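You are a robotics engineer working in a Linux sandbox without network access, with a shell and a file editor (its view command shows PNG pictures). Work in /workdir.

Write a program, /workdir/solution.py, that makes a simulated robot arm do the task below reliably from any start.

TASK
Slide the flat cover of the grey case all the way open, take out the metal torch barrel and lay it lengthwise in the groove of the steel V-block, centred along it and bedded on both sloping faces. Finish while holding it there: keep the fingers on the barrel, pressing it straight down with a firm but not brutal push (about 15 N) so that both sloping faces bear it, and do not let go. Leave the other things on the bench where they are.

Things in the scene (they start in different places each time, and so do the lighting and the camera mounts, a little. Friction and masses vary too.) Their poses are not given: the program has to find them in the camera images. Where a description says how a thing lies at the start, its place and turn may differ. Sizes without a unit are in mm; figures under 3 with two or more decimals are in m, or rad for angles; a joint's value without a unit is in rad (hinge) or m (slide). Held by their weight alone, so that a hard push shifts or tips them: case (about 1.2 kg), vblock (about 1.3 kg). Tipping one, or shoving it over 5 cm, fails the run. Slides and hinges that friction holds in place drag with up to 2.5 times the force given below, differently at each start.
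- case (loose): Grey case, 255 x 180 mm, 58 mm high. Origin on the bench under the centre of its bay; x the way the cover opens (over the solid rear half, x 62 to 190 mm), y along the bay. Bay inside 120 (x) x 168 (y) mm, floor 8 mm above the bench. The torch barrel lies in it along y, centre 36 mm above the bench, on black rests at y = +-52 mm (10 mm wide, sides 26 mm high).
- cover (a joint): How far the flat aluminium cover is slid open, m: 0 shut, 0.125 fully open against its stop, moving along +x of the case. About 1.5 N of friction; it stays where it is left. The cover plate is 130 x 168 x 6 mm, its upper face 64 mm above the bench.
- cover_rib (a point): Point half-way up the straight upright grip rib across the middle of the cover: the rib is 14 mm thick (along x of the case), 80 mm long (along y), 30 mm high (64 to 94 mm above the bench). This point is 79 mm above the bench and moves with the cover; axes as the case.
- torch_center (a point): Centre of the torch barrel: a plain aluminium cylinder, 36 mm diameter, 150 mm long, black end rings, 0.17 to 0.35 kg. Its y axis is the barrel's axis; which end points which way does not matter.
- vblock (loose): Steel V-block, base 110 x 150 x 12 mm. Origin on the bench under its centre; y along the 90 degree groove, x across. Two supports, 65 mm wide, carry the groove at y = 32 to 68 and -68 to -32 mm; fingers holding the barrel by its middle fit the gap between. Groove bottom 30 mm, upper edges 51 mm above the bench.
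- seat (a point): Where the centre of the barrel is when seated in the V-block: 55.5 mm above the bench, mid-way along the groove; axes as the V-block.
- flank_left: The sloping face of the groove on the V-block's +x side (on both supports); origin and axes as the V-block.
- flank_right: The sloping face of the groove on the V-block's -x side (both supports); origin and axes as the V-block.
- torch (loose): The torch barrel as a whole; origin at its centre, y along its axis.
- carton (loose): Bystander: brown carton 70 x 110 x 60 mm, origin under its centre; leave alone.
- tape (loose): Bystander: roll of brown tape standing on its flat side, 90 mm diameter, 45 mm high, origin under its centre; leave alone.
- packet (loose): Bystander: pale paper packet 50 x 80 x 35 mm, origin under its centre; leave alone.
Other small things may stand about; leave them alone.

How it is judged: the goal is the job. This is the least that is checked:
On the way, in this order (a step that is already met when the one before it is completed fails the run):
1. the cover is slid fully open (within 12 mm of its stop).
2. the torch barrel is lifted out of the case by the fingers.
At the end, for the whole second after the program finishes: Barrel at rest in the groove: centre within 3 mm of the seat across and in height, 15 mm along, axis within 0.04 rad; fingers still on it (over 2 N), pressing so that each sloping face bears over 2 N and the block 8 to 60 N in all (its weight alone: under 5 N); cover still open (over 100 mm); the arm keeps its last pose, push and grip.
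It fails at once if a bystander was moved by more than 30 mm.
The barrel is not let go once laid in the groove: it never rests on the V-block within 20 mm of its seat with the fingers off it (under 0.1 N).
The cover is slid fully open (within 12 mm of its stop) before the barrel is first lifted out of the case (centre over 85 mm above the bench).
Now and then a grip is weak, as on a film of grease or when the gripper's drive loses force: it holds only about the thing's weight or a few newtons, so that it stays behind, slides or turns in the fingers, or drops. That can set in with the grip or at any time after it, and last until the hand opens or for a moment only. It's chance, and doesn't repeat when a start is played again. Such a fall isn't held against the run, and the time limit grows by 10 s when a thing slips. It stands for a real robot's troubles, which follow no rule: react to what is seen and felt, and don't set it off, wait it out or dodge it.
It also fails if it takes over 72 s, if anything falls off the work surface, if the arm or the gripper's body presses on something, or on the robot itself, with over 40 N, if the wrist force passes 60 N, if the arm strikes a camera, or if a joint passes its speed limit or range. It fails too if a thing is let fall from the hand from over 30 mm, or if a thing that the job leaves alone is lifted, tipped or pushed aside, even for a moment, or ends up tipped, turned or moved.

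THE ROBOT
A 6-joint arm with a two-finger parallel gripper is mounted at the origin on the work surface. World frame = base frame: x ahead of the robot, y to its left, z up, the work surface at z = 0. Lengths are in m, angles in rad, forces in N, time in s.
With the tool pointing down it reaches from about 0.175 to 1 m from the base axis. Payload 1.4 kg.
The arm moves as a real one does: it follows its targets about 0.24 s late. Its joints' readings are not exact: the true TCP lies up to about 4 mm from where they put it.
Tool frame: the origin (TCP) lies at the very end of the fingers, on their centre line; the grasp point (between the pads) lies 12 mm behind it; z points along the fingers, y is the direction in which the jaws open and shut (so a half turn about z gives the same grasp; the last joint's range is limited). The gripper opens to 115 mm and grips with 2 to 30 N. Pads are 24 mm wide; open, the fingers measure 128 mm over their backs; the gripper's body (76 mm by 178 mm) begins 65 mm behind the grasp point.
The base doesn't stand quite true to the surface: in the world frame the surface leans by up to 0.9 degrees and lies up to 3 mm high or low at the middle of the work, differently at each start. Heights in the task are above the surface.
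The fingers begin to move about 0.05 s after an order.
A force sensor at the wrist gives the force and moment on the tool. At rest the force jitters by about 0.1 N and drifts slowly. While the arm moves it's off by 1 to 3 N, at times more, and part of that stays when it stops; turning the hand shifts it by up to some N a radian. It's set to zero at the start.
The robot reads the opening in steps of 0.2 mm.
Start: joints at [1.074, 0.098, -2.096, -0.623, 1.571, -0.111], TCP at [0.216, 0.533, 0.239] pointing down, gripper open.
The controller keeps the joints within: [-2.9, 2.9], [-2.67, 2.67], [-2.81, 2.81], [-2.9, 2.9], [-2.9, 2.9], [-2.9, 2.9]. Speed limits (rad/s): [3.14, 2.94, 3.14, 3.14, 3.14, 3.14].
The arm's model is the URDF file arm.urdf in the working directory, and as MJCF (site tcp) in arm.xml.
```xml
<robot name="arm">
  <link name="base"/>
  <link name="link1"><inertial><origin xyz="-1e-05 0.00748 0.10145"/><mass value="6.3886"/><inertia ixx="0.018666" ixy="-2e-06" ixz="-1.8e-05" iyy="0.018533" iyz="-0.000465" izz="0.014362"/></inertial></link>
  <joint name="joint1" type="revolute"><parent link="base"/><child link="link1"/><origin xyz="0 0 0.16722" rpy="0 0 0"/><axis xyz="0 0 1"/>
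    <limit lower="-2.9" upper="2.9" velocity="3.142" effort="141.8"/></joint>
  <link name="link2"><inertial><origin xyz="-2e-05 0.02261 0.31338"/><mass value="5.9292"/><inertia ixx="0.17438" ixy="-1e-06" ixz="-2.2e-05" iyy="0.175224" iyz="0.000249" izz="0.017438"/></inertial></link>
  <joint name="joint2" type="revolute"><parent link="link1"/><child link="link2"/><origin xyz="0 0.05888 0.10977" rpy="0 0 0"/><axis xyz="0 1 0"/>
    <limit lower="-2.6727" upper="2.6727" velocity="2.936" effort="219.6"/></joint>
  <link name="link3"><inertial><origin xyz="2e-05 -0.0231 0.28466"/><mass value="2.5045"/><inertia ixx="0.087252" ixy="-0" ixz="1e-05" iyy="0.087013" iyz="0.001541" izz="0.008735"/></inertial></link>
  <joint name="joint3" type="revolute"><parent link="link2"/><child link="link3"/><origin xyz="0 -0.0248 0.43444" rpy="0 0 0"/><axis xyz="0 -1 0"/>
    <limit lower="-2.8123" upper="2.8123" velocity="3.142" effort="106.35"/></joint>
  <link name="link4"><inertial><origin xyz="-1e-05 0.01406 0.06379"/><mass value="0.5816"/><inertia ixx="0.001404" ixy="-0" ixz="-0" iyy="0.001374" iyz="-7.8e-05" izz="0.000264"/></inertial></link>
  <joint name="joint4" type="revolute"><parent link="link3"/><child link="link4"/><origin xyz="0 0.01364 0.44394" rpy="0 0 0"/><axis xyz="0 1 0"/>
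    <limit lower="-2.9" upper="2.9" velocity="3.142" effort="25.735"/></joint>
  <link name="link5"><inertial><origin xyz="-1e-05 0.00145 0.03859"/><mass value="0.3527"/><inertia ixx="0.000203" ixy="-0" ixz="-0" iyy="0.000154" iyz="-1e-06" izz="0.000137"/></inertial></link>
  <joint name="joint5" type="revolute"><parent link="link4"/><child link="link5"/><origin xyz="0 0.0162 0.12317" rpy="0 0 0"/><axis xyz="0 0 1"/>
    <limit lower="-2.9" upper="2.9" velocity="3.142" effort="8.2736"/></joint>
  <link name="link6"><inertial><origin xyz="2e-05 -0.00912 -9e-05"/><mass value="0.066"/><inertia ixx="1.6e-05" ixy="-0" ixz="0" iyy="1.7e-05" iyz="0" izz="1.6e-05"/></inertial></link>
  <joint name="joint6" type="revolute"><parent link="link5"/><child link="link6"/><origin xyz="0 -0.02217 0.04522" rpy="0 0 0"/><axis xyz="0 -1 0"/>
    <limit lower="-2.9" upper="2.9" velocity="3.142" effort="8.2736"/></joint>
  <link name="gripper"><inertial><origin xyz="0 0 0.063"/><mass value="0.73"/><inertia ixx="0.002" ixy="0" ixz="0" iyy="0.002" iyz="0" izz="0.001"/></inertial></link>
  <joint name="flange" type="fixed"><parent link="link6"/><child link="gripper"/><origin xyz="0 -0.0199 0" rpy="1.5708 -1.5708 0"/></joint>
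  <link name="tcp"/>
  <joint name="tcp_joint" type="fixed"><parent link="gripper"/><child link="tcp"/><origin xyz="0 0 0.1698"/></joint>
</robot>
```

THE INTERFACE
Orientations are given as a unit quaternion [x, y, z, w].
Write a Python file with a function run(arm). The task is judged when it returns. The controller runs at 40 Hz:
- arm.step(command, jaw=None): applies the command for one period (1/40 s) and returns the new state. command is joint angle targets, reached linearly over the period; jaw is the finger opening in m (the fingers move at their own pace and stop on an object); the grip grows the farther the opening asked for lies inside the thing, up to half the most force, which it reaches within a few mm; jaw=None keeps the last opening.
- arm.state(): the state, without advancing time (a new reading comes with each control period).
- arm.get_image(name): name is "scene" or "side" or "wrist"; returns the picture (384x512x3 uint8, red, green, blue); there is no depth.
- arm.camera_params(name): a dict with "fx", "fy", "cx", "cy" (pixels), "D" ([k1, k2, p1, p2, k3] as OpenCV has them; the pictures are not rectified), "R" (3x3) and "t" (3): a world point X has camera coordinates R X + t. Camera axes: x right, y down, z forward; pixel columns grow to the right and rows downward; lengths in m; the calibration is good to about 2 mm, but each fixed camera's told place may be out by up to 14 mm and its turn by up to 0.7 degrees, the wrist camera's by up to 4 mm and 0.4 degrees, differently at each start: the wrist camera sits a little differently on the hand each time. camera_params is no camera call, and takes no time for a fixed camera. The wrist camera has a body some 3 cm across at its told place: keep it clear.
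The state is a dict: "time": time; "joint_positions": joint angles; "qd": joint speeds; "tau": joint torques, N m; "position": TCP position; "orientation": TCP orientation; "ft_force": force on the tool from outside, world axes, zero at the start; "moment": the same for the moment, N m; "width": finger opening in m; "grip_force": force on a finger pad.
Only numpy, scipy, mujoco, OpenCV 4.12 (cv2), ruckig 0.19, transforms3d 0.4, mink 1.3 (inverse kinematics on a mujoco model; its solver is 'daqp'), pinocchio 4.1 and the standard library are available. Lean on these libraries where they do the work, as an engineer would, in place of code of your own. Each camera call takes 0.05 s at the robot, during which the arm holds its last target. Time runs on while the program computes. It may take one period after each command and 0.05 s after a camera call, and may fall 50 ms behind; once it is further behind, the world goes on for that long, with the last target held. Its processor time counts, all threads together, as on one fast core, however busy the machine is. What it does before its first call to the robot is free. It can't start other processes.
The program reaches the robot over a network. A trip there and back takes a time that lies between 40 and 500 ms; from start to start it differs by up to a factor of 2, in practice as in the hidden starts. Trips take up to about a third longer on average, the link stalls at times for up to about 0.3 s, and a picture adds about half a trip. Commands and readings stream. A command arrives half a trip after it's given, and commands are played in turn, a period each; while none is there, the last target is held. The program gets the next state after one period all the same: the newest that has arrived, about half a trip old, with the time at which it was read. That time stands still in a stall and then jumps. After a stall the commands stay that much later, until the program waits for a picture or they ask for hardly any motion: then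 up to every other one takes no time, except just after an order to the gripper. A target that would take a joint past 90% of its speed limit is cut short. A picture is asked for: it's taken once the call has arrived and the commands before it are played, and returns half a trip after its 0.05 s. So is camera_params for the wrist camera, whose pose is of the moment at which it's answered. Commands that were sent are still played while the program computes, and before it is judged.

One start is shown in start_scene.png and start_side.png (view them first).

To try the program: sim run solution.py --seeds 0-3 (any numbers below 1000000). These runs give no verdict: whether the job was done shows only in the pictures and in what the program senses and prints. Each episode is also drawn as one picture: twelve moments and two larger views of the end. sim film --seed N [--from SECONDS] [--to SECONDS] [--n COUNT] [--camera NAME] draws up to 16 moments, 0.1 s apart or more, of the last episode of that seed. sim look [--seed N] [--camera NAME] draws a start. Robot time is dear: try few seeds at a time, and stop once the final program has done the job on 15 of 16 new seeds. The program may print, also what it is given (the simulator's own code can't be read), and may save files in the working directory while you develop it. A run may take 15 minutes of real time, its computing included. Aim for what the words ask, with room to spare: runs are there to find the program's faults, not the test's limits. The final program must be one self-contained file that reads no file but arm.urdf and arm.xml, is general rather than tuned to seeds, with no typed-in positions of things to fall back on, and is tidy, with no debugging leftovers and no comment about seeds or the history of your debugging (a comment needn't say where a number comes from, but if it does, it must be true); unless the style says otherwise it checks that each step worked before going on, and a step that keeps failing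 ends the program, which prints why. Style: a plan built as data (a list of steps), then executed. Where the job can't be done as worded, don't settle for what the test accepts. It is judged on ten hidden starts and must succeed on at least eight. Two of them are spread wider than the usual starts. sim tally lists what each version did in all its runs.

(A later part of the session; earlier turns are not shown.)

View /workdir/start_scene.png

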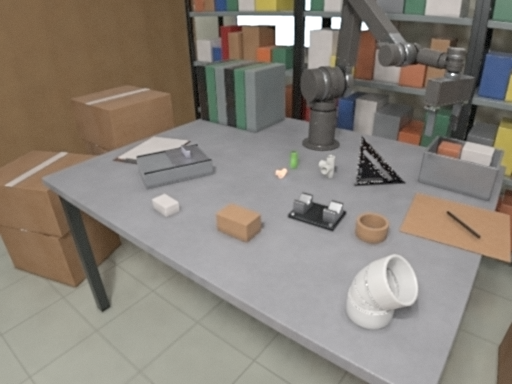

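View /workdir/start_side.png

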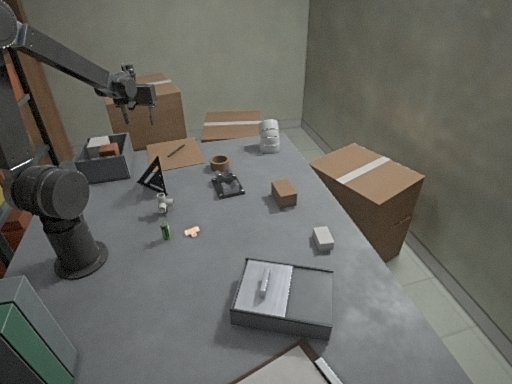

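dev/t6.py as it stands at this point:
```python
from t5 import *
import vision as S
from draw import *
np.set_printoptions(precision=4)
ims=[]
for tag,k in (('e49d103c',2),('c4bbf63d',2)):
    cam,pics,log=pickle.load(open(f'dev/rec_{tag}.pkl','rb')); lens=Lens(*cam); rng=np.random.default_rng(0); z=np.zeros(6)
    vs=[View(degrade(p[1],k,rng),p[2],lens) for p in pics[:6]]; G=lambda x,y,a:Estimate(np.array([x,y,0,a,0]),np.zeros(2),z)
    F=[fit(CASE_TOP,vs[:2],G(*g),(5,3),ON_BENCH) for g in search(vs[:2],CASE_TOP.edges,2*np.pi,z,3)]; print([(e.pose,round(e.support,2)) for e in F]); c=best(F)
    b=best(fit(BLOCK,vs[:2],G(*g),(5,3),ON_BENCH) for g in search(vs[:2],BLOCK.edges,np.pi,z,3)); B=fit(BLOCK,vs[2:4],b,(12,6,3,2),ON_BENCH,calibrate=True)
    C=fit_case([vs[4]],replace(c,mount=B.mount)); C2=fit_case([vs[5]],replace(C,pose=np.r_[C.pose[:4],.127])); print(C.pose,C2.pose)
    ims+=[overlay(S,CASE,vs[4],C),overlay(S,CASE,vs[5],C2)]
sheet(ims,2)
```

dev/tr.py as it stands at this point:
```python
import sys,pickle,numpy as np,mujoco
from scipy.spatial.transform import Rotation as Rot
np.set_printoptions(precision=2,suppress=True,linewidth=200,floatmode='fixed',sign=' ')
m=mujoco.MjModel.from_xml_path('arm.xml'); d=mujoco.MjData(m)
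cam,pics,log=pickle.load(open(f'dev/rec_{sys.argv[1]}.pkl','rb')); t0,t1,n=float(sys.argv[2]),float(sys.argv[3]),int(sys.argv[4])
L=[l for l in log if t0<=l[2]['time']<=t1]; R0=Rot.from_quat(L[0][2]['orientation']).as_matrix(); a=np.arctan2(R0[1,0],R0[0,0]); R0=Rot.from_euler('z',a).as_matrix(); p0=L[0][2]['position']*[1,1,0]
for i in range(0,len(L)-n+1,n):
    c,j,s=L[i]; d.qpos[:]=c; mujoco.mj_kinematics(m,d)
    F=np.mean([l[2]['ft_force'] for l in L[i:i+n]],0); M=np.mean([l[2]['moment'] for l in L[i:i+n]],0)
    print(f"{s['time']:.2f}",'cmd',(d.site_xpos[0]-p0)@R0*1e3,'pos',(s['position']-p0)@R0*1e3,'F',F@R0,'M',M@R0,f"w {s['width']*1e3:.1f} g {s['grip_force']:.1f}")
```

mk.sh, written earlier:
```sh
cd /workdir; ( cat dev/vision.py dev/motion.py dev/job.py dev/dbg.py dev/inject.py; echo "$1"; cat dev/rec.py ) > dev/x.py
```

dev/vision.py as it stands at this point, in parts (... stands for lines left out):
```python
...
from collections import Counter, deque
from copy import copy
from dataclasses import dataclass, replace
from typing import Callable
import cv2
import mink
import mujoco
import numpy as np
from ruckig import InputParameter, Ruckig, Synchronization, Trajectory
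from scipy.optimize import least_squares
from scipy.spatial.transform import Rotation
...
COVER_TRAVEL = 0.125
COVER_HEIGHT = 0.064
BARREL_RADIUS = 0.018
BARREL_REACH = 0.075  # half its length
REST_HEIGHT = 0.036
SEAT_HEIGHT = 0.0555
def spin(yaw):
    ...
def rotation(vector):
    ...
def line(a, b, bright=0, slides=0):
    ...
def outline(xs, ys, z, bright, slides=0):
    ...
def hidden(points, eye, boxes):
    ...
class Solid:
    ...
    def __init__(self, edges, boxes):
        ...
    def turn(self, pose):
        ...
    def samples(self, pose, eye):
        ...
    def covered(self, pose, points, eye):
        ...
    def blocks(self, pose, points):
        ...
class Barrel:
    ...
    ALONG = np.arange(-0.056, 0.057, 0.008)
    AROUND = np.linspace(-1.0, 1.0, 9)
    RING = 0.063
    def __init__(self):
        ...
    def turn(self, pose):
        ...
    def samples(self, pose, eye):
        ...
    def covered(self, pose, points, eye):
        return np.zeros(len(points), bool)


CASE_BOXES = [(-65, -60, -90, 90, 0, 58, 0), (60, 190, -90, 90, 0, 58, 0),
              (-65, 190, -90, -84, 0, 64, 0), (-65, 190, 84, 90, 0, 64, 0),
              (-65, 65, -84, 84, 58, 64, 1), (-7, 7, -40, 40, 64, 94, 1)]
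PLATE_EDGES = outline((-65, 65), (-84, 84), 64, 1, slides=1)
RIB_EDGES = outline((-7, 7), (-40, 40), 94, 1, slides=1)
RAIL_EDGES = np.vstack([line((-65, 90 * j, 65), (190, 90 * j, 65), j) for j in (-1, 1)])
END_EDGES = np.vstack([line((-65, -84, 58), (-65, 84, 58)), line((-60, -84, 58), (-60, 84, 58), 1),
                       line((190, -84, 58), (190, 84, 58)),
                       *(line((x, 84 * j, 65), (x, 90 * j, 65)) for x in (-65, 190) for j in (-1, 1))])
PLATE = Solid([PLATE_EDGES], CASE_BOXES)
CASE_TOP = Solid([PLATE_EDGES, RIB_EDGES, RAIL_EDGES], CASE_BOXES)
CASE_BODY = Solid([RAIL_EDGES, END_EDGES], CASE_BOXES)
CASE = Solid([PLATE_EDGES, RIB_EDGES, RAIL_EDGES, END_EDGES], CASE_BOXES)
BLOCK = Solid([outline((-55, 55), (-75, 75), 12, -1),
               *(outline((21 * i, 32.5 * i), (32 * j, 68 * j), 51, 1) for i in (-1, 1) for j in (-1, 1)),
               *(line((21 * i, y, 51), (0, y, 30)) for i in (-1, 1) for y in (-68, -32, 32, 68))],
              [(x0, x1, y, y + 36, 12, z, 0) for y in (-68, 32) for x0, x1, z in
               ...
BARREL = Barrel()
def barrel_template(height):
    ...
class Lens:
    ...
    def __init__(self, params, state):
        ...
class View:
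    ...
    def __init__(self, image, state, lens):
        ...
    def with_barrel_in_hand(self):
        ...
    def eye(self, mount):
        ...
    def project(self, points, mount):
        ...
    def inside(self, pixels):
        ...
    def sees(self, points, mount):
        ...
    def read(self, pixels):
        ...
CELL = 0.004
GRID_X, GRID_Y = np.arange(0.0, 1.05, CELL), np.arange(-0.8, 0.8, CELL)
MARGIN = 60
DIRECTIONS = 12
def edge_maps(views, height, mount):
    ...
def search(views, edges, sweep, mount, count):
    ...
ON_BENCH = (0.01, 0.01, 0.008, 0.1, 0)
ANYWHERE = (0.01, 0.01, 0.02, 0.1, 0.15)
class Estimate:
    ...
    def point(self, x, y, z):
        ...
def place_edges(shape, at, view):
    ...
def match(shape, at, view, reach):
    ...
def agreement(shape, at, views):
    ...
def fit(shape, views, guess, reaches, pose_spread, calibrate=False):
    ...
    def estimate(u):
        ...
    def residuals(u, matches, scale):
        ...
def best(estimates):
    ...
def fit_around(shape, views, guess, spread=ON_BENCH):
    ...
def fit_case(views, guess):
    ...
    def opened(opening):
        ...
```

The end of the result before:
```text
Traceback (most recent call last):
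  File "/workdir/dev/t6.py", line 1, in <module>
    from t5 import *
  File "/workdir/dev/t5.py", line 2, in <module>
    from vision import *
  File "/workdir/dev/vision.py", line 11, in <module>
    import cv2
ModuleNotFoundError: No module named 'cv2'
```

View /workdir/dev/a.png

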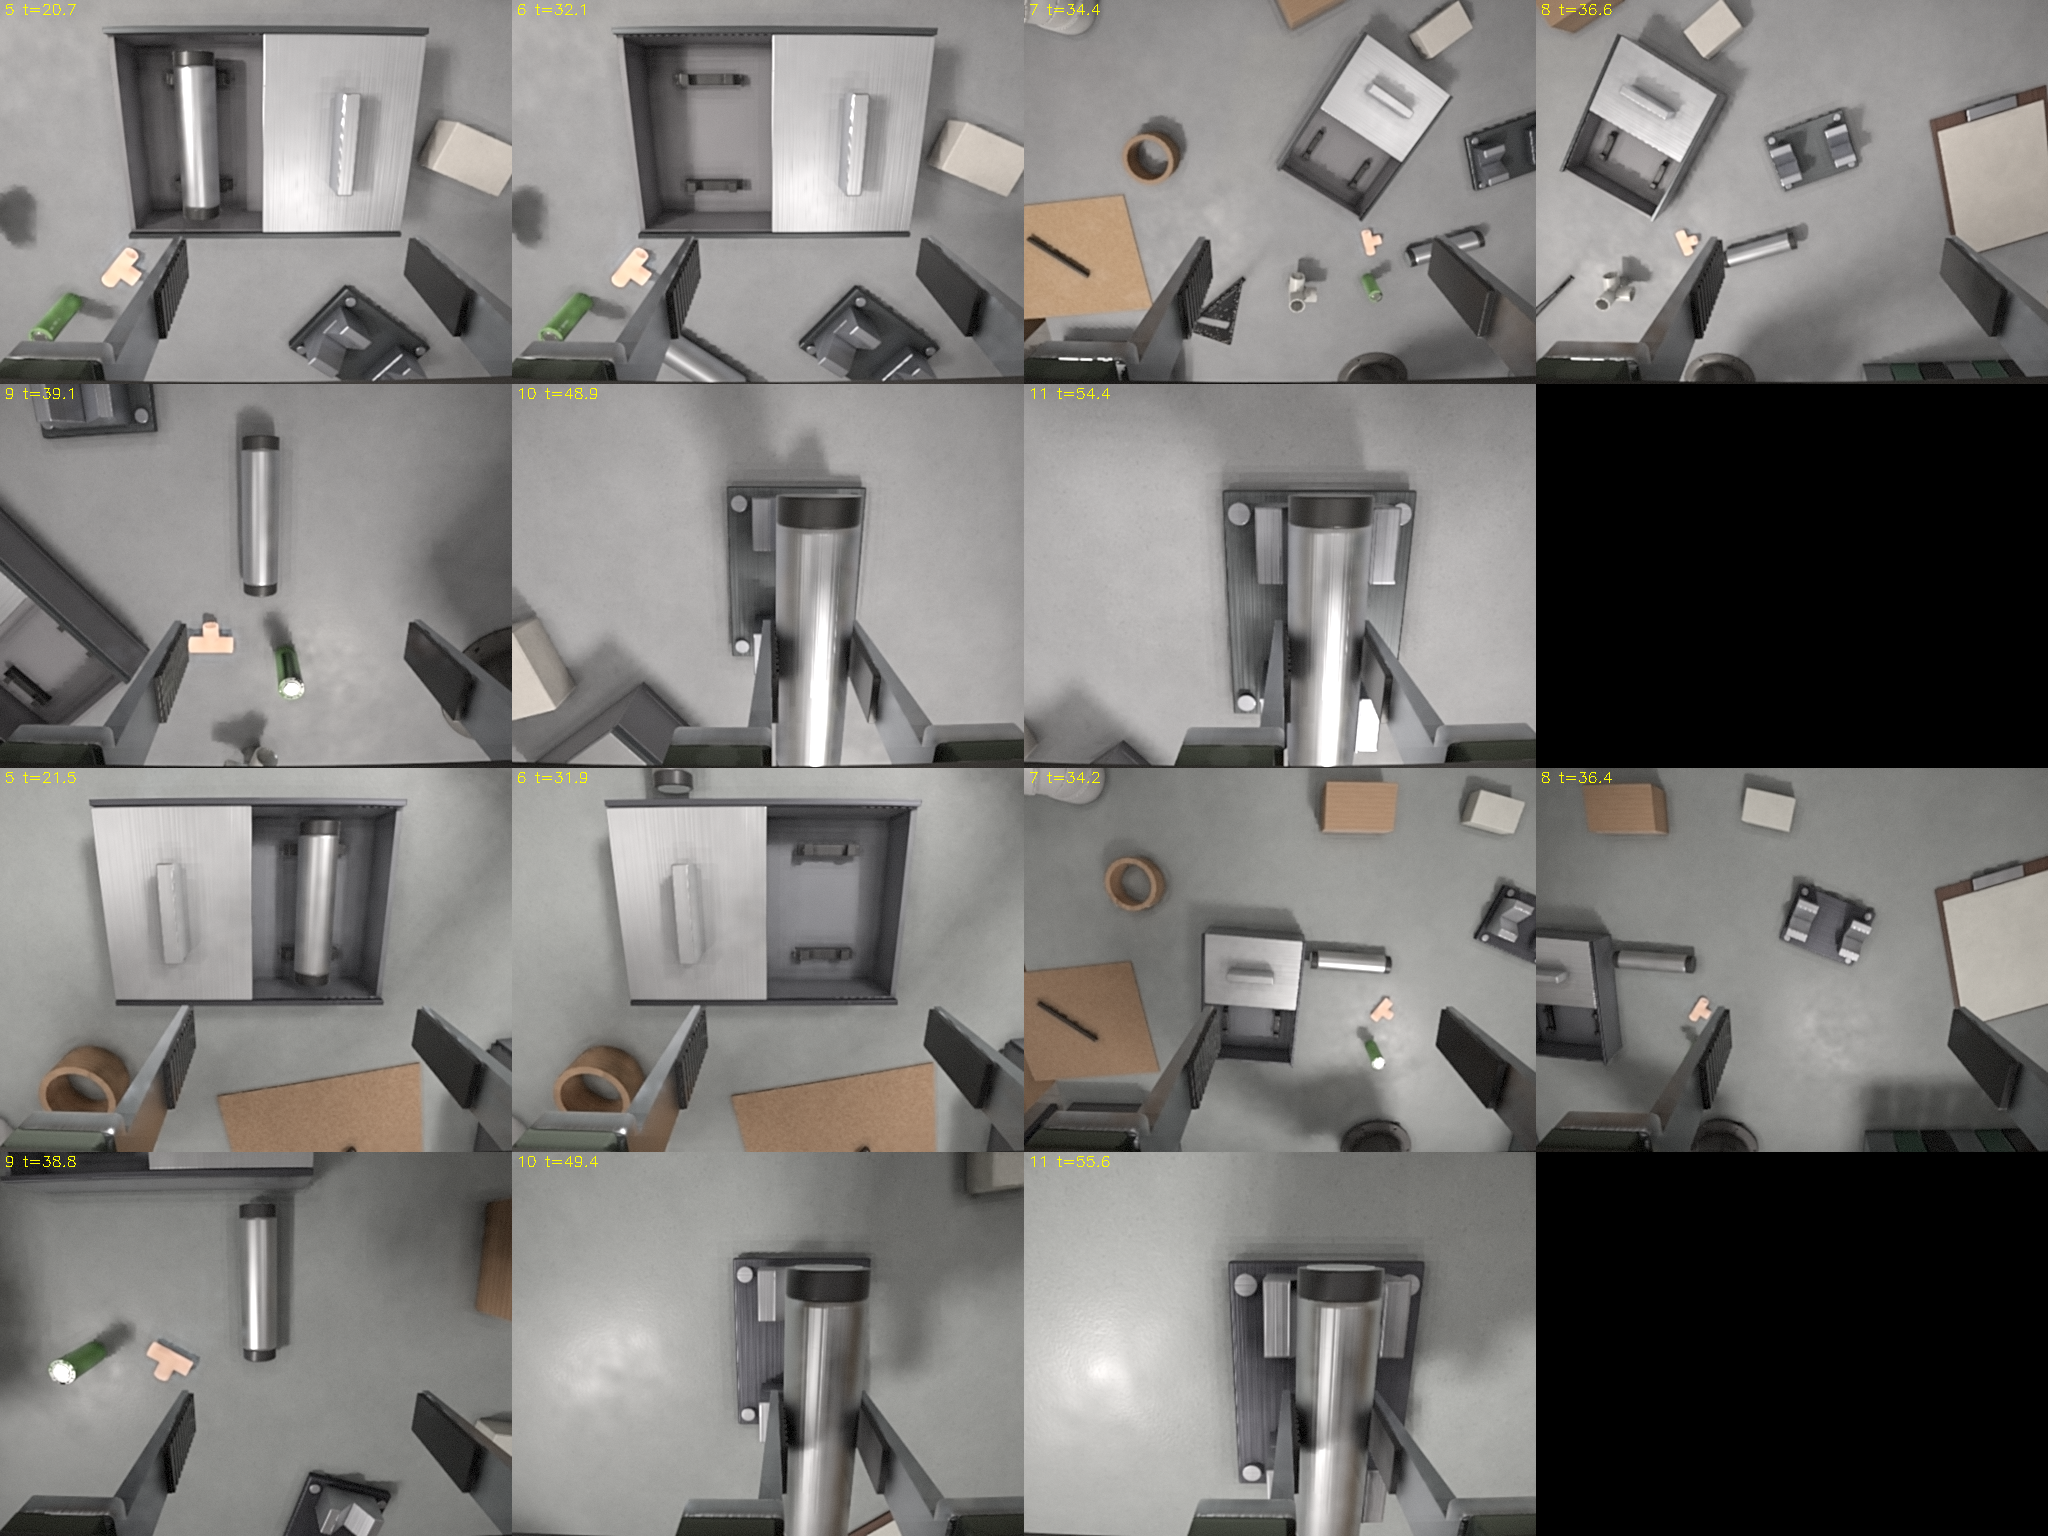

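```bash
cd /workdir; python dev/t6.py
```

View /workdir/dev/a.png

```text
[(array([ 0.5631,  0.1081, -0.0017,  5.7244,  0.    ]), np.float64(0.57)), (array([ 0.6441,  0.0575, -0.0045,  2.5827,  0.    ]), np.float64(0.52)), (array([ 0.6772,  0.0368, -0.0042,  2.5828,  0.    ]), np.float64(0.49))]
[0.546  0.1154 0.0013 5.723  0.0234] [0.5441 0.1172 0.0009 5.7228 0.1245]
[(array([ 0.4024,  0.1788, -0.0031,  6.2257,  0.    ]), np.float64(0.62)), (array([ 0.5369,  0.1711, -0.0053,  3.0783,  0.    ]), np.float64(0.51)), (array([ 0.4023,  0.1788, -0.0032,  6.2257,  0.    ]), np.float64(0.61))]
[0.3912 0.1787 0.0028 6.2212 0.0139] [0.3985 0.1784 0.0028 6.2179 0.1195]
```

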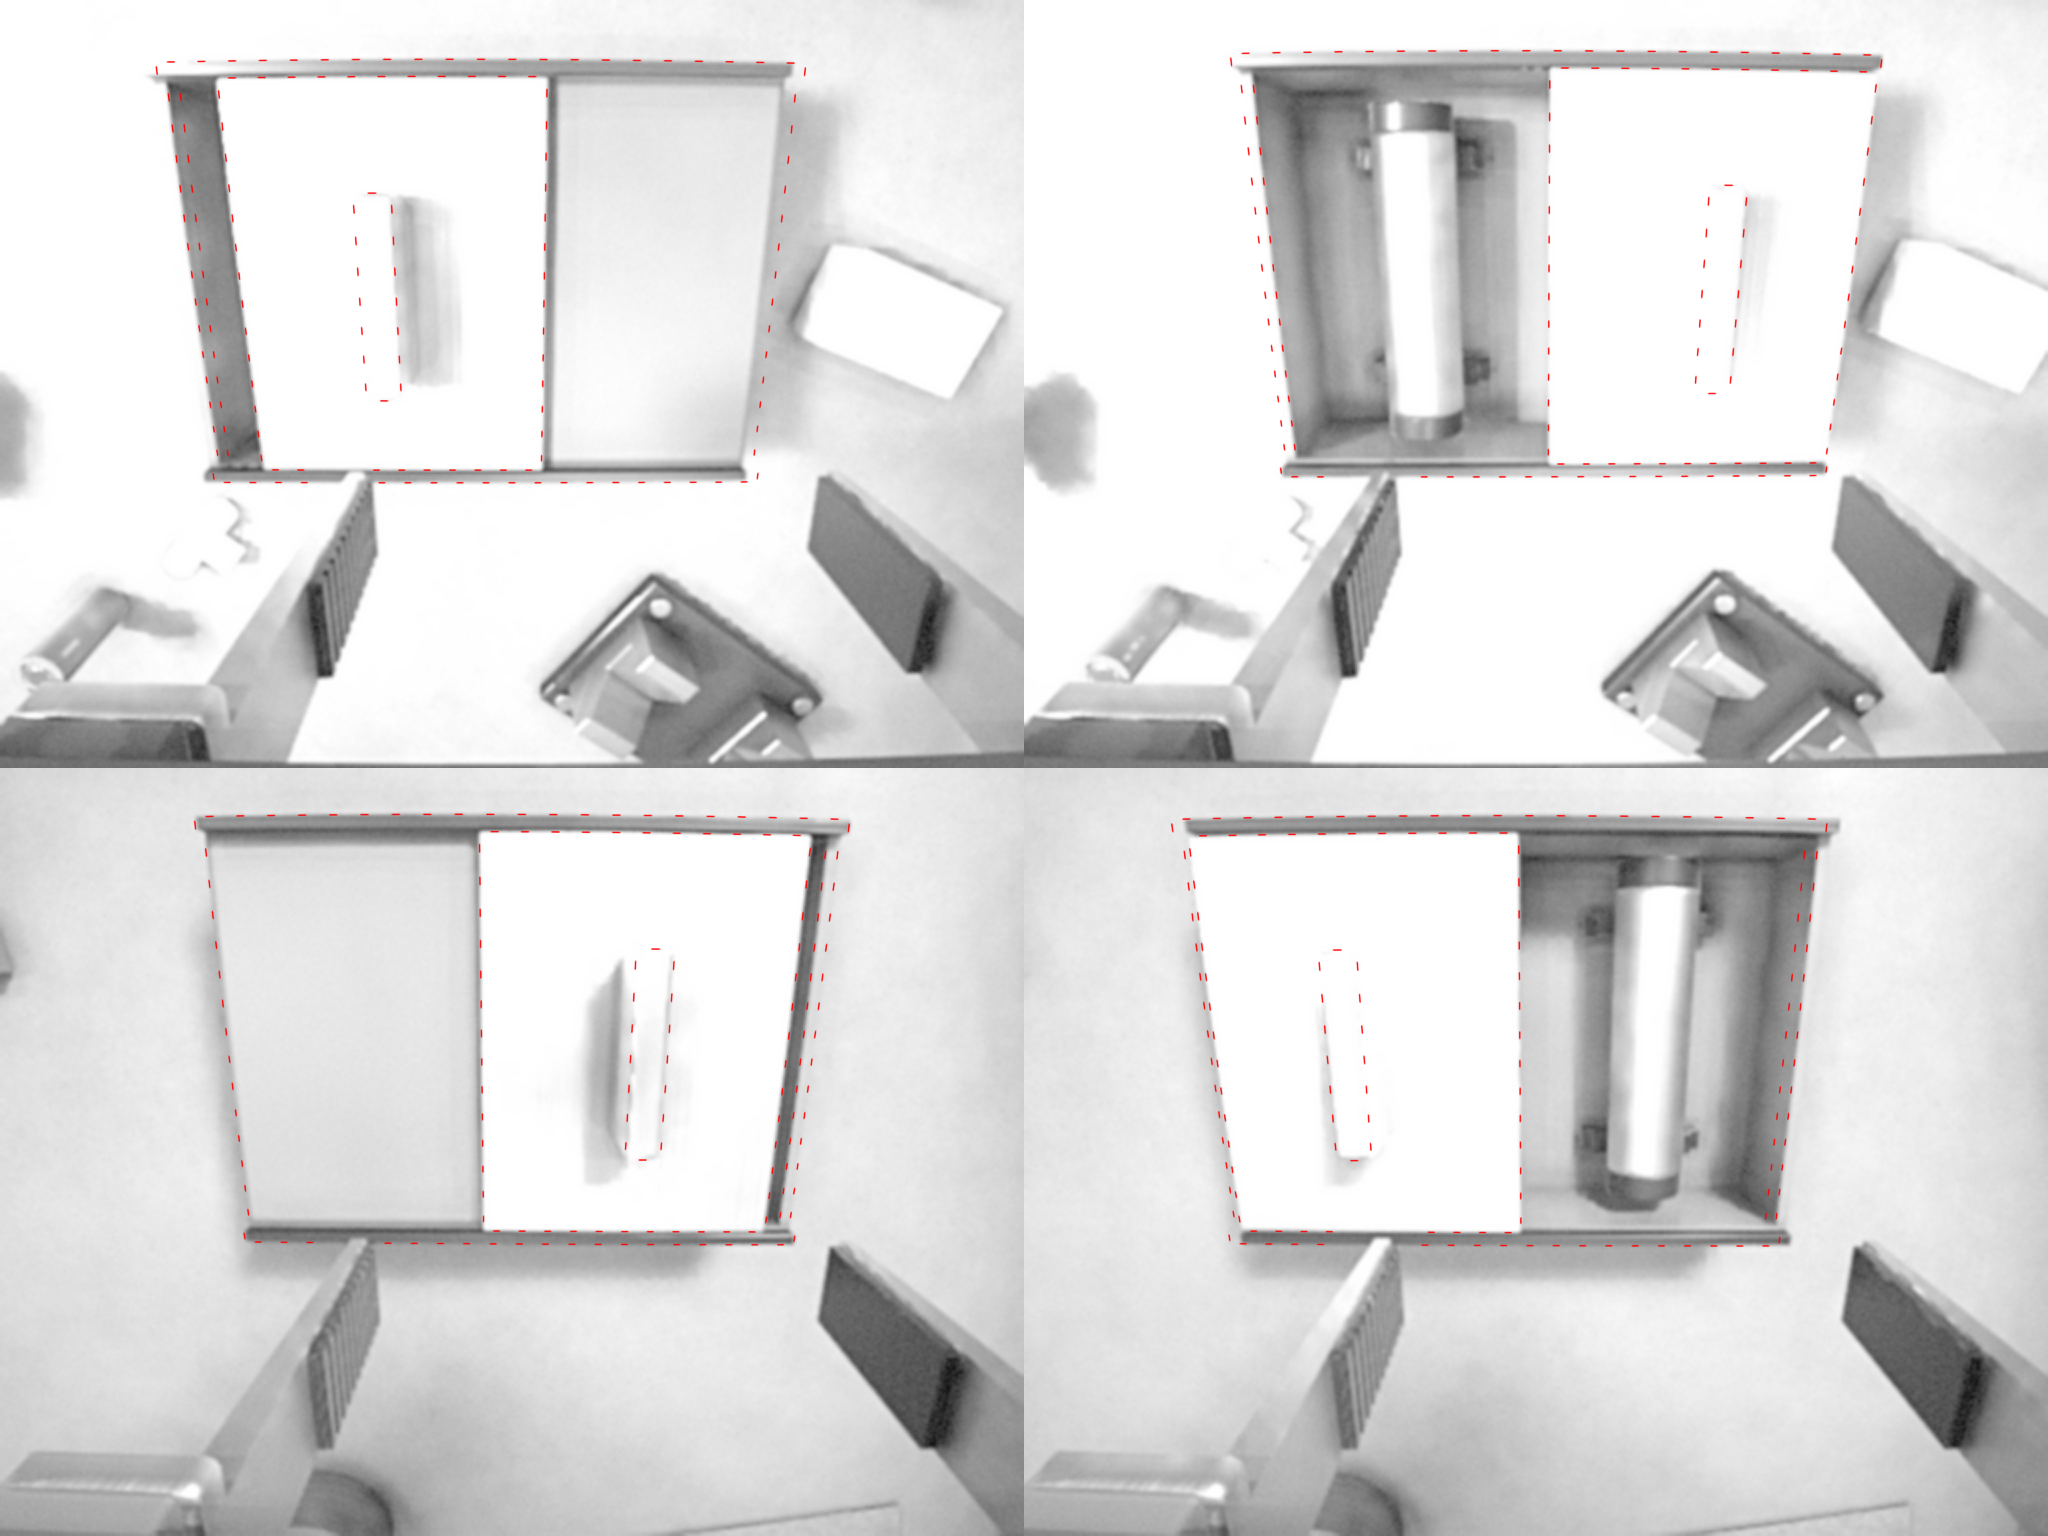

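```bash
cd /workdir; python - <<'E'
j=open('dev/vision.py').read()
a=j.index("END_EDGES ="); b=j.index("PLATE = Solid")
j=j[:a]+'''END_EDGES = np.vstack([line((-60, -84, 58), (-60, 84, 58), 1), line((190, -84, 58), (190, 84, 58)),
                       *(line((x, y - 1, 65), (x, y + 1, 65), bright) for x, bright in ((-65, 1), (190, -1))
                         for y in (-88, -87, -86, 86, 87, 88))])
'''+j[b:]
open('dev/vision.py','w').write(j)
E
OPENBLAS_NUM_THREADS=1 python dev/t5.py | cut -c1-11,37-100
```

```text
18c6293d 0 close 0.80 0.76 0.73 0.89 open 124.1 maxdev 0.0@0 t 0.77 1.35
18c6293d 1 close 0.80 0.73 0.71 0.84 open 124.3 maxdev 0.6@2 t 0.72 1.27
18c6293d 2 close 0.75 0.74 0.66 0.90 open 123.9 maxdev 0.4@10 t 0.67 1.23
18c6293d 3 close 0.77 0.66 0.63 0.78 open 124.3 maxdev 1.0@2 t 0.72 1.30
19faaa5c 0 close 0.70 0.69 0.72 0.68 open 124.9 maxdev 0.0@0 t 0.79 1.36
19faaa5c 1 close 0.67 0.67 0.69 0.62 open 124.9 maxdev 0.6@10 t 0.69 1.23
19faaa5c 2 close 0.63 0.64 0.70 0.68 open 124.6 maxdev 0.5@0 t 0.64 1.19
19faaa5c 3 close 0.58 0.60 0.63 0.48 open 125.0 maxdev 7.1@8 t 0.66 1.25
3da8761b 0 close 0.84 0.81 0.80 0.85 open 124.9 maxdev 0.0@0 t 0.73 1.27
3da8761b 1 close 0.83 0.79 0.78 0.79 open 125.0 maxdev 0.6@10 t 0.65 1.19
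3da8761b 2 close 0.80 0.79 0.74 0.86 open 124.9 maxdev 0.4@10 t 0.63 1.20
3da8761b 3 close 0.77 0.71 0.72 0.70 open 124.9 maxdev 0.5@10 t 0.69 1.27
462df0f5 0 close 0.79 0.68 0.70 0.87 open 122.7 maxdev 0.0@0 t 0.80 1.39
462df0f5 1 close 0.78 0.66 0.69 0.82 open 122.9 maxdev 0.4@2 t 0.78 1.36
462df0f5 2 close 0.78 0.72 0.68 0.88 open 122.6 maxdev 1.2@6 t 0.72 1.32
462df0f5 3 close 0.74 0.58 0.60 0.75 open 122.8 maxdev 0.9@2 t 0.77 1.37
a01e39a0 0 close 0.78 0.82 0.84 0.91 open 124.7 maxdev 0.0@0 t 0.71 1.27
a01e39a0 1 close 0.77 0.82 0.83 0.88 open 124.7 maxdev 0.2@3 t 0.72 1.30
a01e39a0 2 close 0.76 0.79 0.77 0.92 open 124.6 maxdev 0.3@10 t 0.66 1.24
a01e39a0 3 close 0.69 0.76 0.80 0.80 open 124.6 maxdev 0.3@2 t 0.69 1.27
a6319ea6 0 close 0.79 0.85 0.87 0.79 open 124.5 maxdev 0.0@0 t 0.66 1.22
a6319ea6 1 close 0.77 0.84 0.85 0.74 open 124.6 maxdev 0.4@10 t 0.71 1.27
a6319ea6 2 close 0.76 0.83 0.80 0.80 open 124.5 maxdev 0.3@10 t 0.68 1.25
a6319ea6 3 close 0.69 0.78 0.82 0.66 open 124.5 maxdev 0.6@10 t 0.67 1.25
bb51d70b 0 close 0.76 0.82 0.82 0.78 open 122.9 maxdev 0.0@0 t 0.74 1.33
bb51d70b 1 close 0.76 0.81 0.81 0.76 open 123.0 maxdev 0.2@10 t 0.75 1.34
bb51d70b 2 close 0.69 0.80 0.76 0.80 open 122.7 maxdev 0.3@5 t 0.74 1.34
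bb51d70b 3 close 0.70 0.75 0.79 0.70 open 123.0 maxdev 0.8@10 t 0.76 1.37
c4bbf63d 0 close 0.78 0.81 0.84 0.90 open 124.9 maxdev 0.0@0 t 0.80 1.41
c4bbf63d 1 close 0.77 0.80 0.83 0.89 open 124.9 maxdev 0.6@10 t 0.80 1.42
c4bbf63d 2 close 0.75 0.78 0.84 0.91 open 124.9 maxdev 0.2@3 t 0.71 1.29
c4bbf63d 3 close 0.69 0.77 0.81 0.82 open 125.0 maxdev 0.8@2 t 0.70 1.34
d4676169 0 close 0.76 0.81 0.80 0.89 open 124.1 maxdev 0.0@0 t 0.72 1.28
d4676169 1 close 0.75 0.77 0.79 0.84 open 124.3 maxdev 0.4@6 t 0.74 1.32
d4676169 2 close 0.73 0.82 0.72 0.90 open 123.8 maxdev 0.4@7 t 0.73 1.33
d4676169 3 close 0.69 0.74 0.73 0.78 open 124.1 maxdev 0.6@10 t 0.72 1.28
e49d103c 0 close 0.83 0.79 0.86 0.80 open 124.7 maxdev 0.0@0 t 0.74 1.31
e49d103c 1 close 0.81 0.79 0.86 0.77 open 124.7 maxdev 0.2@10 t 0.79 1.39
e49d103c 2 close 0.77 0.76 0.80 0.84 open 124.5 maxdev 0.4@10 t 0.78 1.39
e49d103c 3 close 0.74 0.75 0.82 0.67 open 124.6 maxdev 0.6@10 t 0.77 1.39
f48f36b1 0 close 0.81 0.76 0.76 0.88 open 124.1 maxdev 0.0@0 t 0.70 1.27
f48f36b1 1 close 0.80 0.73 0.74 0.82 open 124.3 maxdev 0.2@7 t 0.71 1.34
f48f36b1 2 close 0.75 0.74 0.68 0.89 open 124.2 maxdev 0.4@2 t 0.75 1.36
f48f36b1 3 close 0.77 0.67 0.65 0.79 open 124.2 maxdev 0.6@2 t 0.75 1.35
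ffb256c5 0 close 0.80 0.68 0.77 0.89 open 124.8 maxdev 0.0@0 t 0.74 1.38
ffb256c5 1 close 0.80 0.70 0.76 0.87 open 124.8 maxdev 0.8@5 t 0.76 1.38
ffb256c5 2 close 0.78 0.67 0.74 0.91 open 124.4 maxdev 0.4@10 t 0.69 1.32
ffb256c5 3 close 0.71 0.63 0.69 0.82 open 124.8 maxdev 0.4@5 t 0.75 1.35
```

```bash
cd /workdir; python dev/tr.py 462df0f5 15.6 17.5 6; echo; python dev/tr.py 462df0f5 19 20.9 2; echo; python dev/tr.py a6319ea6 18.3 19.5 2
```

```text
15.62 cmd [-0.01  0.21 65.35] pos [  0.00   0.00  65.62] F [ 0.37 -2.69  2.32] M [-0.47 -0.02  0.01] w 15.2 g 1.3
15.77 cmd [-0.01  0.21 64.60] pos [  0.00   0.01  65.59] F [ 0.45 -2.15  1.76] M [-0.38 -0.03  0.01] w 15.0 g 1.2
15.92 cmd [-0.01  0.21 63.85] pos [-0.01 -0.01 65.12] F [ 0.61 -1.12  0.80] M [-0.19 -0.03  0.01] w 15.0 g 0.8
16.07 cmd [-0.01  0.21 63.10] pos [-0.03 -0.03 64.36] F [ 0.54 -0.65  0.02] M [-0.08 -0.03  0.00] w 15.0 g 0.3
16.22 cmd [-0.01  0.21 62.35] pos [-0.04 -0.03 63.65] F [ 0.48 -0.40  0.27] M [-0.06 -0.03  0.00] w 15.0 g 0.2
16.37 cmd [-0.01  0.21 61.60] pos [-0.04 -0.02 62.96] F [ 0.53 -1.12  0.66] M [-0.15 -0.03  0.01] w 15.0 g 0.2
16.52 cmd [-0.01  0.21 60.85] pos [-0.02  0.03 62.29] F [ 0.42 -2.04  1.34] M [-0.30 -0.02  0.01] w 15.0 g 0.7
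16.67 cmd [-0.01  0.21 60.10] pos [-0.01  0.05 61.59] F [ 0.51 -2.65  1.90] M [-0.43 -0.02  0.01] w 15.0 g 1.1
16.81 cmd [-0.01  0.21 59.35] pos [-0.00  0.08 60.90] F [-0.49 -3.15  3.87] M [-0.46  0.13  0.01] w 15.0 g 1.3
16.96 cmd [-0.04  0.18 58.67] pos [  0.03   0.76  60.73] F [-1.67 -3.00  6.97] M [-0.43  0.36  0.03] w 15.0 g 3.1
17.12 cmd [-0.21  5.66 58.42] pos [  0.04   1.55  60.65] F [-2.85 -2.94  9.35] M [-0.43  0.58  0.04] w 15.0 g 4.4
17.26 cmd [-0.41 14.11 58.26] pos [  0.06   2.95  60.63] F [-3.32 -3.25  9.80] M [-0.45  0.73  0.05] w 15.0 g 4.9

19.02 cmd [-1.52 14.54 58.34] pos [  0.00   0.00  61.96] F [-0.36 -3.49 13.12] M [-0.44  0.15  0.00] w 15.0 g 6.7
19.07 cmd [-1.53 16.54 58.36] pos [-0.00  2.90 62.00] F [-0.16 -3.17 12.87] M [-0.44  0.14  0.01] w 15.0 g 6.7
19.12 cmd [-1.54 17.06 58.39] pos [-0.01  5.80 62.05] F [-0.18 -3.36 12.69] M [-0.43  0.15  0.01] w 15.0 g 6.7
19.17 cmd [-1.55 17.12 58.40] pos [-0.01  8.70 62.09] F [ 0.02 -3.15 12.75] M [-0.43  0.13  0.01] w 15.0 g 6.7
19.22 cmd [-1.56 17.46 58.42] pos [-0.01 11.52 62.13] F [-0.05 -3.18 13.03] M [-0.43  0.13  0.01] w 15.0 g 6.6
19.27 cmd [-1.56 17.85 58.44] pos [-0.01 14.08 62.17] F [-0.17 -3.06 13.01] M [-0.41  0.15  0.01] w 15.0 g 6.5
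19.31 cmd [-1.57 18.24 58.47] pos [-0.01 15.85 62.20] F [-0.14 -2.83 12.71] M [-0.40  0.15  0.01] w 15.0 g 6.5
19.37 cmd [-1.58 18.63 58.49] pos [-0.01 17.69 62.22] F [ 0.14 -2.95 12.87] M [-0.38  0.11  0.00] w 15.0 g 6.6
19.41 cmd [-1.58 19.02 58.51] pos [-0.02 18.63 62.23] F [ 0.16 -2.96 13.01] M [-0.38  0.11  0.00] w 15.0 g 6.6
19.46 cmd [-1.59 19.40 58.53] pos [-0.02 19.47 62.25] F [ 0.12 -2.93 12.68] M [-0.39  0.09 -0.00] w 15.0 g 6.6
19.52 cmd [-1.59 19.79 58.55] pos [-0.02 20.23 62.26] F [ 0.01 -4.07 13.27] M [-0.66  0.12  0.01] w 15.0 g 6.5
19.56 cmd [-1.59 20.18 58.57] pos [-0.01 20.52 62.20] F [-0.48 -8.31 17.92] M [-1.37  0.19  0.01] w 15.0 g 9.6
19.62 cmd [-1.59 20.65 58.68] pos [  0.03  20.94  62.23] F [ 0.07 -7.65 16.32] M [-1.24  0.11 -0.01] w 15.0 g 8.6
19.67 cmd [-1.59 20.65 58.68] pos [  0.05  21.27  62.24] F [-0.03 -7.76 16.55] M [-1.25  0.09 -0.00] w 15.0 g 8.5
19.71 cmd [-1.59 20.65 58.68] pos [  0.07  21.59  62.25] F [ 0.08 -7.58 16.28] M [-1.24  0.08 -0.00] w 15.0 g 8.4
19.77 cmd [-1.59 20.65 58.68] pos [  0.09  22.07  62.26] F [ 0.32 -7.31 16.16] M [-1.22  0.07  0.00] w 15.0 g 8.3
19.81 cmd [-1.59 20.65 58.68] pos [  0.11  22.40  62.27] F [ 0.17 -7.20 15.95] M [-1.21  0.06  0.00] w 15.0 g 8.2
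19.86 cmd [-1.59 20.65 58.68] pos [  0.13  22.74  62.27] F [ 0.01 -7.35 15.84] M [-1.20  0.07 -0.00] w 15.0 g 8.2
19.92 cmd [-1.59 20.65 58.68] pos [  0.14  23.01  62.27] F [ 0.08 -7.56 16.00] M [-1.20  0.06 -0.01] w 15.0 g 8.2
19.97 cmd [-1.49 20.78 58.89] pos [  0.14  23.16  62.28] F [-0.05 -7.65 16.04] M [-1.20  0.06 -0.00] w 15.0 g 8.2
20.02 cmd [-0.92 21.56 60.07] pos [  0.14  23.25  62.28] F [-0.07 -7.59 15.95] M [-1.21  0.05 -0.01] w 15.0 g 8.2
20.07 cmd [-0.20 22.55 61.57] pos [  0.14  23.30  62.28] F [-0.09 -7.62 15.87] M [-1.20  0.05 -0.00] w 15.0 g 8.2
20.12 cmd [  0.12  22.99  62.25] pos [  0.15  23.33  62.28] F [-0.05 -7.60 15.62] M [-1.20  0.06 -0.01] w 15.0 g 8.2
20.17 cmd [  0.14  23.01  62.27] pos [  0.15  23.35  62.29] F [-0.13 -7.56 15.45] M [-1.19  0.08 -0.01] w 15.0 g 8.3
20.21 cmd [  0.14  23.01  62.48] pos [  0.15  23.41  62.30] F [-0.21 -7.42 14.37] M [-1.13  0.09 -0.01] w 15.0 g 8.3
20.27 cmd [  0.14  23.01  63.77] pos [  0.17  23.54  62.34] F [-0.25 -6.87 12.37] M [-1.03  0.12 -0.01] w 15.0 g 7.9
20.32 cmd [  0.14  23.01  65.70] pos [  0.19  23.65  62.37] F [-0.38 -6.60 10.84] M [-0.96  0.13 -0.01] w 15.0 g 7.5
20.37 cmd [  0.14  23.01  67.04] pos [  0.20  23.72  62.39] F [-0.31 -6.40 10.26] M [-0.92  0.12 -0.02] w 15.0 g 7.4
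20.42 cmd [  0.14  23.01  67.27] pos [  0.20  23.73  62.43] F [ 0.13 -3.92  6.99] M [-0.52  0.04 -0.01] w 15.0 g 6.5
20.47 cmd [  0.14  23.01  67.30] pos [  0.19  23.66  62.58] F [ 0.59  0.26  1.16] M [ 0.12 -0.06 -0.01] w 15.0 g 1.3
20.52 cmd [  0.14  23.01  67.98] pos [  0.10  23.25  62.69] F [ 0.36 -0.02 -0.31] M [ 0.03 -0.03 -0.00] w 15.0 g 0.1
20.57 cmd [  0.14  23.01  70.53] pos [  0.00  22.85  63.02] F [ 0.26  1.39 -1.73] M [ 0.25 -0.04 -0.00] w 15.0 g 1.3
20.62 cmd [  0.14  23.01  75.92] pos [-0.01 22.80 63.84] F [ 0.26 -0.04 -0.49] M [ 0.00 -0.03  0.00] w 17.6 g 0.0
20.66 cmd [  0.14  23.01  83.83] pos [-0.00 22.85 64.66] F [ 0.62 -0.18 -0.46] M [ 0.01 -0.03 -0.00] w 22.5 g 0.0
20.72 cmd [  0.14  23.01  93.06] pos [  0.00  22.86  65.90] F [ 0.76 -0.59 -0.49] M [ 0.02 -0.03 -0.01] w 30.4 g 0.0
20.77 cmd [   0.14   23.01  102.37] pos [-0.03 22.71 67.32] F [ 0.78 -0.42 -0.99] M [ 0.01 -0.03  0.00] w 33.3 g 0.0
20.81 cmd [   0.14   23.01  110.51] pos [-0.07 22.48 69.17] F [ 0.43  0.15 -0.92] M [ 0.01 -0.02  0.00] w 34.4 g 0.0
20.86 cmd [   0.14   23.01  116.25] pos [-0.13 22.17 72.66] F [ 0.41  0.15 -0.53] M [ 0.01 -0.02 -0.01] w 34.8 g 0.0

18.30 cmd [  0.82   1.23  67.17] pos [  0.00   0.00  69.05] F [ 0.69 -6.57 15.43] M [-1.49 -0.19  0.00] w 15.0 g 7.8
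18.34 cmd [  0.82   1.23  67.17] pos [-0.03  0.18 69.04] F [ 0.57 -6.43 15.81] M [-1.51 -0.17 -0.00] w 15.0 g 8.0
18.39 cmd [  0.82   1.23  67.17] pos [-0.06  0.48 69.04] F [ 0.50 -6.47 15.80] M [-1.50 -0.15  0.00] w 15.0 g 7.8
18.45 cmd [  0.82   1.23  67.17] pos [-0.10  0.88 69.04] F [-0.03 -6.63 15.81] M [-1.49 -0.12  0.00] w 15.0 g 7.8
18.49 cmd [  0.82   1.23  67.17] pos [-0.12  1.16 69.04] F [ 0.12 -6.44 15.49] M [-1.48 -0.10 -0.01] w 15.0 g 7.7
18.55 cmd [  0.82   1.23  67.17] pos [-0.14  1.50 69.04] F [ 0.09 -6.50 15.48] M [-1.48 -0.09  0.00] w 15.0 g 7.7
18.60 cmd [  0.82   1.23  67.17] pos [-0.16  1.70 69.04] F [-0.06 -6.47 15.46] M [-1.48 -0.08 -0.00] w 15.0 g 7.7
18.65 cmd [  0.71   1.28  67.38] pos [-0.17  1.84 69.03] F [-0.08 -6.59 15.56] M [-1.49 -0.09  0.01] w 15.0 g 7.7
18.70 cmd [  0.23   1.51  68.29] pos [-0.17  1.92 69.03] F [-0.04 -6.63 15.53] M [-1.49 -0.08  0.00] w 15.0 g 7.7
18.75 cmd [-0.13  1.69 68.98] pos [-0.17  1.97 69.03] F [-0.06 -6.59 15.53] M [-1.49 -0.08 -0.00] w 15.0 g 7.7
18.79 cmd [-0.16  1.70 69.04] pos [-0.18  1.98 69.03] F [-0.02 -6.69 15.53] M [-1.50 -0.10 -0.00] w 15.0 g 7.7
18.85 cmd [-0.16  1.70 69.24] pos [-0.18  2.00 69.02] F [ 0.17 -6.77 15.97] M [-1.52 -0.12 -0.01] w 15.0 g 7.9
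18.90 cmd [-0.16  1.70 70.53] pos [-0.19  2.04 69.02] F [ 0.38 -6.72 15.86] M [-1.50 -0.15  0.01] w 15.0 g 7.9
18.94 cmd [-0.16  1.70 72.47] pos [-0.19  2.08 69.01] F [ 0.51 -6.46 15.55] M [-1.47 -0.17  0.01] w 15.0 g 7.7
18.99 cmd [-0.16  1.70 73.80] pos [-0.19  2.10 69.02] F [ 0.06 -5.12 13.22] M [-1.19 -0.09  0.00] w 15.0 g 7.1
19.05 cmd [-0.16  1.70 74.04] pos [-0.17  2.03 69.11] F [-1.89  0.38  4.62] M [-0.04  0.28 -0.03] w 15.0 g 3.2
19.10 cmd [-0.16  1.70 74.06] pos [  0.04   1.74  69.16] F [-1.48  2.17 -0.80] M [ 0.30  0.16 -0.01] w 15.0 g 0.4
19.15 cmd [-0.16  1.70 74.74] pos [  0.28   1.26  69.31] F [-1.17  3.03 -2.50] M [ 0.44  0.11 -0.02] w 15.0 g 1.4
19.19 cmd [-0.16  1.70 77.29] pos [  0.44   1.04  69.74] F [-0.70  1.57 -1.40] M [ 0.23  0.02 -0.02] w 15.0 g 1.4
19.24 cmd [-0.16  1.70 82.64] pos [  0.45   0.98  70.60] F [-0.43  0.36 -0.16] M [ 0.02 -0.01 -0.01] w 18.5 g 0.0
19.30 cmd [-0.16  1.70 90.23] pos [  0.41   1.08  71.79] F [-0.23  0.83  0.04] M [ 0.02 -0.00 -0.02] w 26.0 g 0.0
19.34 cmd [-0.16  1.70 98.80] pos [  0.42   1.04  72.67] F [-0.48  0.45  0.08] M [ 0.02 -0.01 -0.01] w 31.1 g 0.0
19.40 cmd [ -0.16   1.70 107.12] pos [  0.51   0.79  74.43] F [-0.35  0.02 -0.53] M [ 0.02 -0.00 -0.01] w 33.9 g 0.0
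19.45 cmd [ -0.16   1.70 113.93] pos [  0.57   0.58  77.14] F [-0.66 -0.01 -0.93] M [ 0.02 -0.00 -0.01] w 34.6 g 0.0
```

```bash
cd /workdir; for a in "12:'weak',0.3" "13:'drop',0.95" "14:'drop',2.1"; do sh dev/mk.sh "_inject('carry the barrel',${a#*:})"; sim run dev/x.py --seeds ${a%%:*} | cut -c1-150 | sed 's/lean\[.*\] s=/s=/'; done
```

```text
seed 12: ran (63.86 s, 2.01 s of it while the program computed)
  peaks (forces smoothed over 0.04 s; joint_speed as a share of its limit): {'wrist_N': 21.21, 'joint_speed': 0.6}
  printed:
    survey [ 0.416  -0.1672 -0.      0.0181  0.    ] s=0.68 [ 0.5221  0.1789 -0.0008  2.7615  0.    ] lean[
    block [0.5215 0.1764 0.0024 2.7592 0.    ] s=0.80
    case [ 0.3926 -0.1708  0.0048  0.0096  0.0247] s=0.77
    touch [ 0.0004 -0.0001 -0.0015] 16.5083
    slid [0.  2.1 2.9 2.7 2.7 3.2 3.1 3.4 3.1 2.4 2.7 2.2 4.9] 0.0004 [-8.4175  0.9539 17.8933  0.0029] 19.2583
    case [ 0.3961 -0.1707  0.0074  0.0074  0.1226] s=0.71
    barrel [ 0.3945 -0.1707  0.0425  0.0076 -0.0017] s=0.78 [-0.0015 -0.0001 -0.000
    grip [-0.0802  0.4237 -0.4999 -0.0096] 0.0357 15.0205 24.6667
    proof [ 2.4031 -1.4408 12.069   0.0087] -0.0002 25.7417
    inject weak 26.29
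    26.8 s, carry the barrel: the grip has lost its force
    weak cleared 30.64
    case [ 0.3963 -0.1708  0.0071  0.0088  0.1226] s=0.70
    barrel [ 0.3958 -0.1706  0.0425  0.0077 -0.0019] s=0.80 [-0.0004  0.     -0.000
    grip [-2.9753  1.3196  2.7805  0.0128] 0.0357 15.0264 35.95
    proof [ 0.5107 -1.3169 12.2148  0.0392] -0.0001 37.225
    held [-0.004   0.0004 -0.013 ] -0.0743 0.8 [0.5212 0.1763 0.0025 2.7574 0.    ] lean[-0.0006 -0.0015] m[0.0002 0.001  0.0003 0.0007 0.001  0.0003]
    40.6 s, carry the barrel: the barrel has shifted in the fingers
    case [ 0.3963 -0.1709  0.007   0.0093  0.1225] s=0.70
    barrel [ 0.3936 -0.1706  0.0422  0.0091 -0.0015] s=0.81 [-0.0026  0.0001 -0.000
    grip [ 0.3655 -0.8394 -1.2941  0.0091] 0.0357 10.2772 52.25
    proof [ 2.1409 -2.0095 12.1233  0.0143] -0.0002 53.325
    held [ 0.0018 -0.0001  0.0152] 0.0345 0.72 [0.5212 0.1763 0.0025 2.7575 0.    ] lean[-0.0005 -0.0015] m[0.0002 0.001  0.0003 0.0007 0.001  0.0003]
    laid [-0.0002  0.      0.0067] [-1.5267  0.0836  1.4122  0.0661] 59.0333
    pressed [-0.0006  0.0004  0.0059] [ 0.7276  0.1069 17.3301 -0.0017] 14.9991 61.8083
    seat [ 0.0005 -0.0015  0.0032] 0.0037 0.85 0.53 blockmoved [ 0.0008 -0.0005 -0.0004 -0.0031] 61.9417
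    pressed [-0.0006  0.0004  0.0059] [ 0.7541  0.0516 17.3645 -0.0042] 14.999 62.5
    Done at 62.5 s: the groove bears 17.4 N.
    REC c1cb513a
seed 12 drawn, picture: /workdir/pics/film_18_12.png
1 run
seed 13: ran (45.87 s, 1.57 s of it while the program computed)
  peaks (forces smoothed over 0.04 s; joint_speed as a share of its limit): {'wrist_N': 18.71, 'joint_speed': 0.61}
  printed:
    survey [ 0.4879 -0.1229 -0.0014 -0.0012  0.    ] s=0.66 [ 0.4981  0.1283 -0.0013  2.6477  0.    ] lean[
    block [0.4971 0.1319 0.0035 2.6483 0.    ] s=0.84
    case [ 0.4589 -0.1199  0.0035  0.0051  0.0292] s=0.81
    touch [ 0.0004 -0.     -0.0016] 16.1833
    slid [0.  1.3 1.7 1.4 1.  1.9 1.3 1.8 1.5 2.2 1.5 1.4 1.4 1.3 1.4 5.8] 0.0021 [-5.8486  0.1293 15.7782 -0.0126] 19.4833
    case [ 0.4618 -0.1197  0.0034  0.0043  0.1243] s=0.77
    barrel [ 0.462  -0.1166  0.0406  0.0057  0.0008] s=0.85 [0.     0.0031 0.
    grip [-0.1736  0.4391 -1.2428  0.0075] 0.0357 15.0233 25.1083
    proof [ 3.4397 -1.064  12.2388 -0.0055] -0.0002 26.175
    inject drop 27.38
    27.6 s, carry the barrel: the barrel has slipped out of the fingers
    case [ 0.4619 -0.1196  0.0034  0.0042  0.1243] s=0.79
    barrel [ 0.4633 -0.1168  0.0407  0.0095  0.0011] s=0.77 [0.0012 0.0028 0.00
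    grip [-2.2871  0.0085  0.6558 -0.0151] 0.0357 14.9995 33.2917
    proof [ 1.7852 -1.0466 12.0491 -0.0009] -0.0002 34.2917
    held [0.0008 0.0007 0.0052] 0.0201 0.93 [0.4971 0.1318 0.0035 2.6485 0.    ] lean[0.0036 0.    ] m[ 0.0008 -0.0017  0.      0.0003 -0.0012 -0.0003
    laid [-0.0001  0.      0.0026] [-0.8547  0.2558  1.283   0.0612] 41.2417
    pressed [ 0.0005 -0.0007  0.0018] [ 0.699   0.6921 17.3666  0.0137] 15.0002 43.775
    seat [ 0.0005 -0.0015  0.0024] -0.0001 0.86 0.57 blockmoved [ 0.0005 -0.0011 -0.0003 -0.0014] 43.9333
    pressed [ 0.0005 -0.0007  0.0018] [ 0.6353  0.6366 17.4195  0.0126] 15.0002 44.4917
    Done at 44.5 s: the groove bears 17.4 N.
    REC d6703f83
seed 13 drawn, picture: /workdir/pics/film_19_13.png
1 run
seed 14: ran (57.03 s, 2.47 s of it while the program computed)
  peaks (forces smoothed over 0.04 s; joint_speed as a share of its limit): {'wrist_N': 18.41, 'joint_speed': 0.61}
  printed:
    survey [ 0.6019 -0.1544 -0.0027  0.7487  0.    ] s=0.76 [0.5442 0.2982 0.0011 0.2153 0.    ] lean[ 0.00
    block [ 0.5454  0.2974 -0.0003  0.2199  0.    ] s=0.79
    case [ 0.5922 -0.1676  0.0025  0.7386  0.0171] s=0.76
    touch [ 0.0001 -0.0001  0.0011] 16.7333
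    slid [0.  2.6 3.5 3.5 3.3 3.1 3.9 2.8 3.9 2.7 3.  2.9 3.1] 0.0036 [-4.4449 -3.2891 13.6001 -0.0097] 19.5833
    case [ 0.5966 -0.1657  0.0041  0.7432  0.1246] s=0.79
    barrel [ 0.5988 -0.1695  0.0389  0.7424 -0.0011] s=0.77 [-0.0009 -0.0045 -0.001
    grip [-0.0616 -0.062   0.0132 -0.0055] 0.0357 15.0238 24.875
    proof [ 3.1199 -1.3401 12.046  -0.0061] -0.0002 25.85
    inject drop 28.23
    28.4 s, carry the barrel: the barrel has slipped out of the fingers
    case [ 0.5967 -0.1659  0.0036  0.7438  0.1247] s=0.82
    barrel [ 0.5867 -0.1646  0.0393  0.7392 -0.0012] s=0.26 [-0.0064  0.0075 -0.000
    rough [0.6222 0.1405 0.0164 0.4033 0.032 ] s=0.83
    close [ 0.6202  0.1388  0.0205  0.3984 -0.0037] s=0.88
    grip [-0.0358 -0.0523 -0.7055  0.0021] 0.0357 15.0231 44.7833
    proof [ 2.9909 -0.6817 12.1091  0.0013] -0.0001 45.7083
    held [ 0.0008 -0.0004  0.0115] 0.0328 0.75 [ 0.545   0.2971 -0.0003  0.2188  0.    ] lean[ 0.0002 -0.0023] m[0.0028 0.     0.     0.0015 0.0002 0.
    laid [-0.      0.      0.0017] [-1.845  -0.7624  2.6427  0.0184] 51.8917
    pressed [-0.0001  0.0007  0.0008] [ 0.8102  0.3879 17.2727  0.0002] 14.9994 54.9667
    seat [-0.0004  0.0002  0.0019] 0.0048 0.84 0.55 blockmoved [ 0.001   0.0001 -0.0003 -0.0023] 55.1
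    pressed [-0.0001  0.0007  0.0008] [ 0.7489  0.4238 17.3295  0.0025] 14.9994 55.675
    Done at 55.7 s: the groove bears 17.3 N.
    REC e88df1e6
seed 14 drawn, picture: /workdir/pics/film_20_14.png
1 run
```

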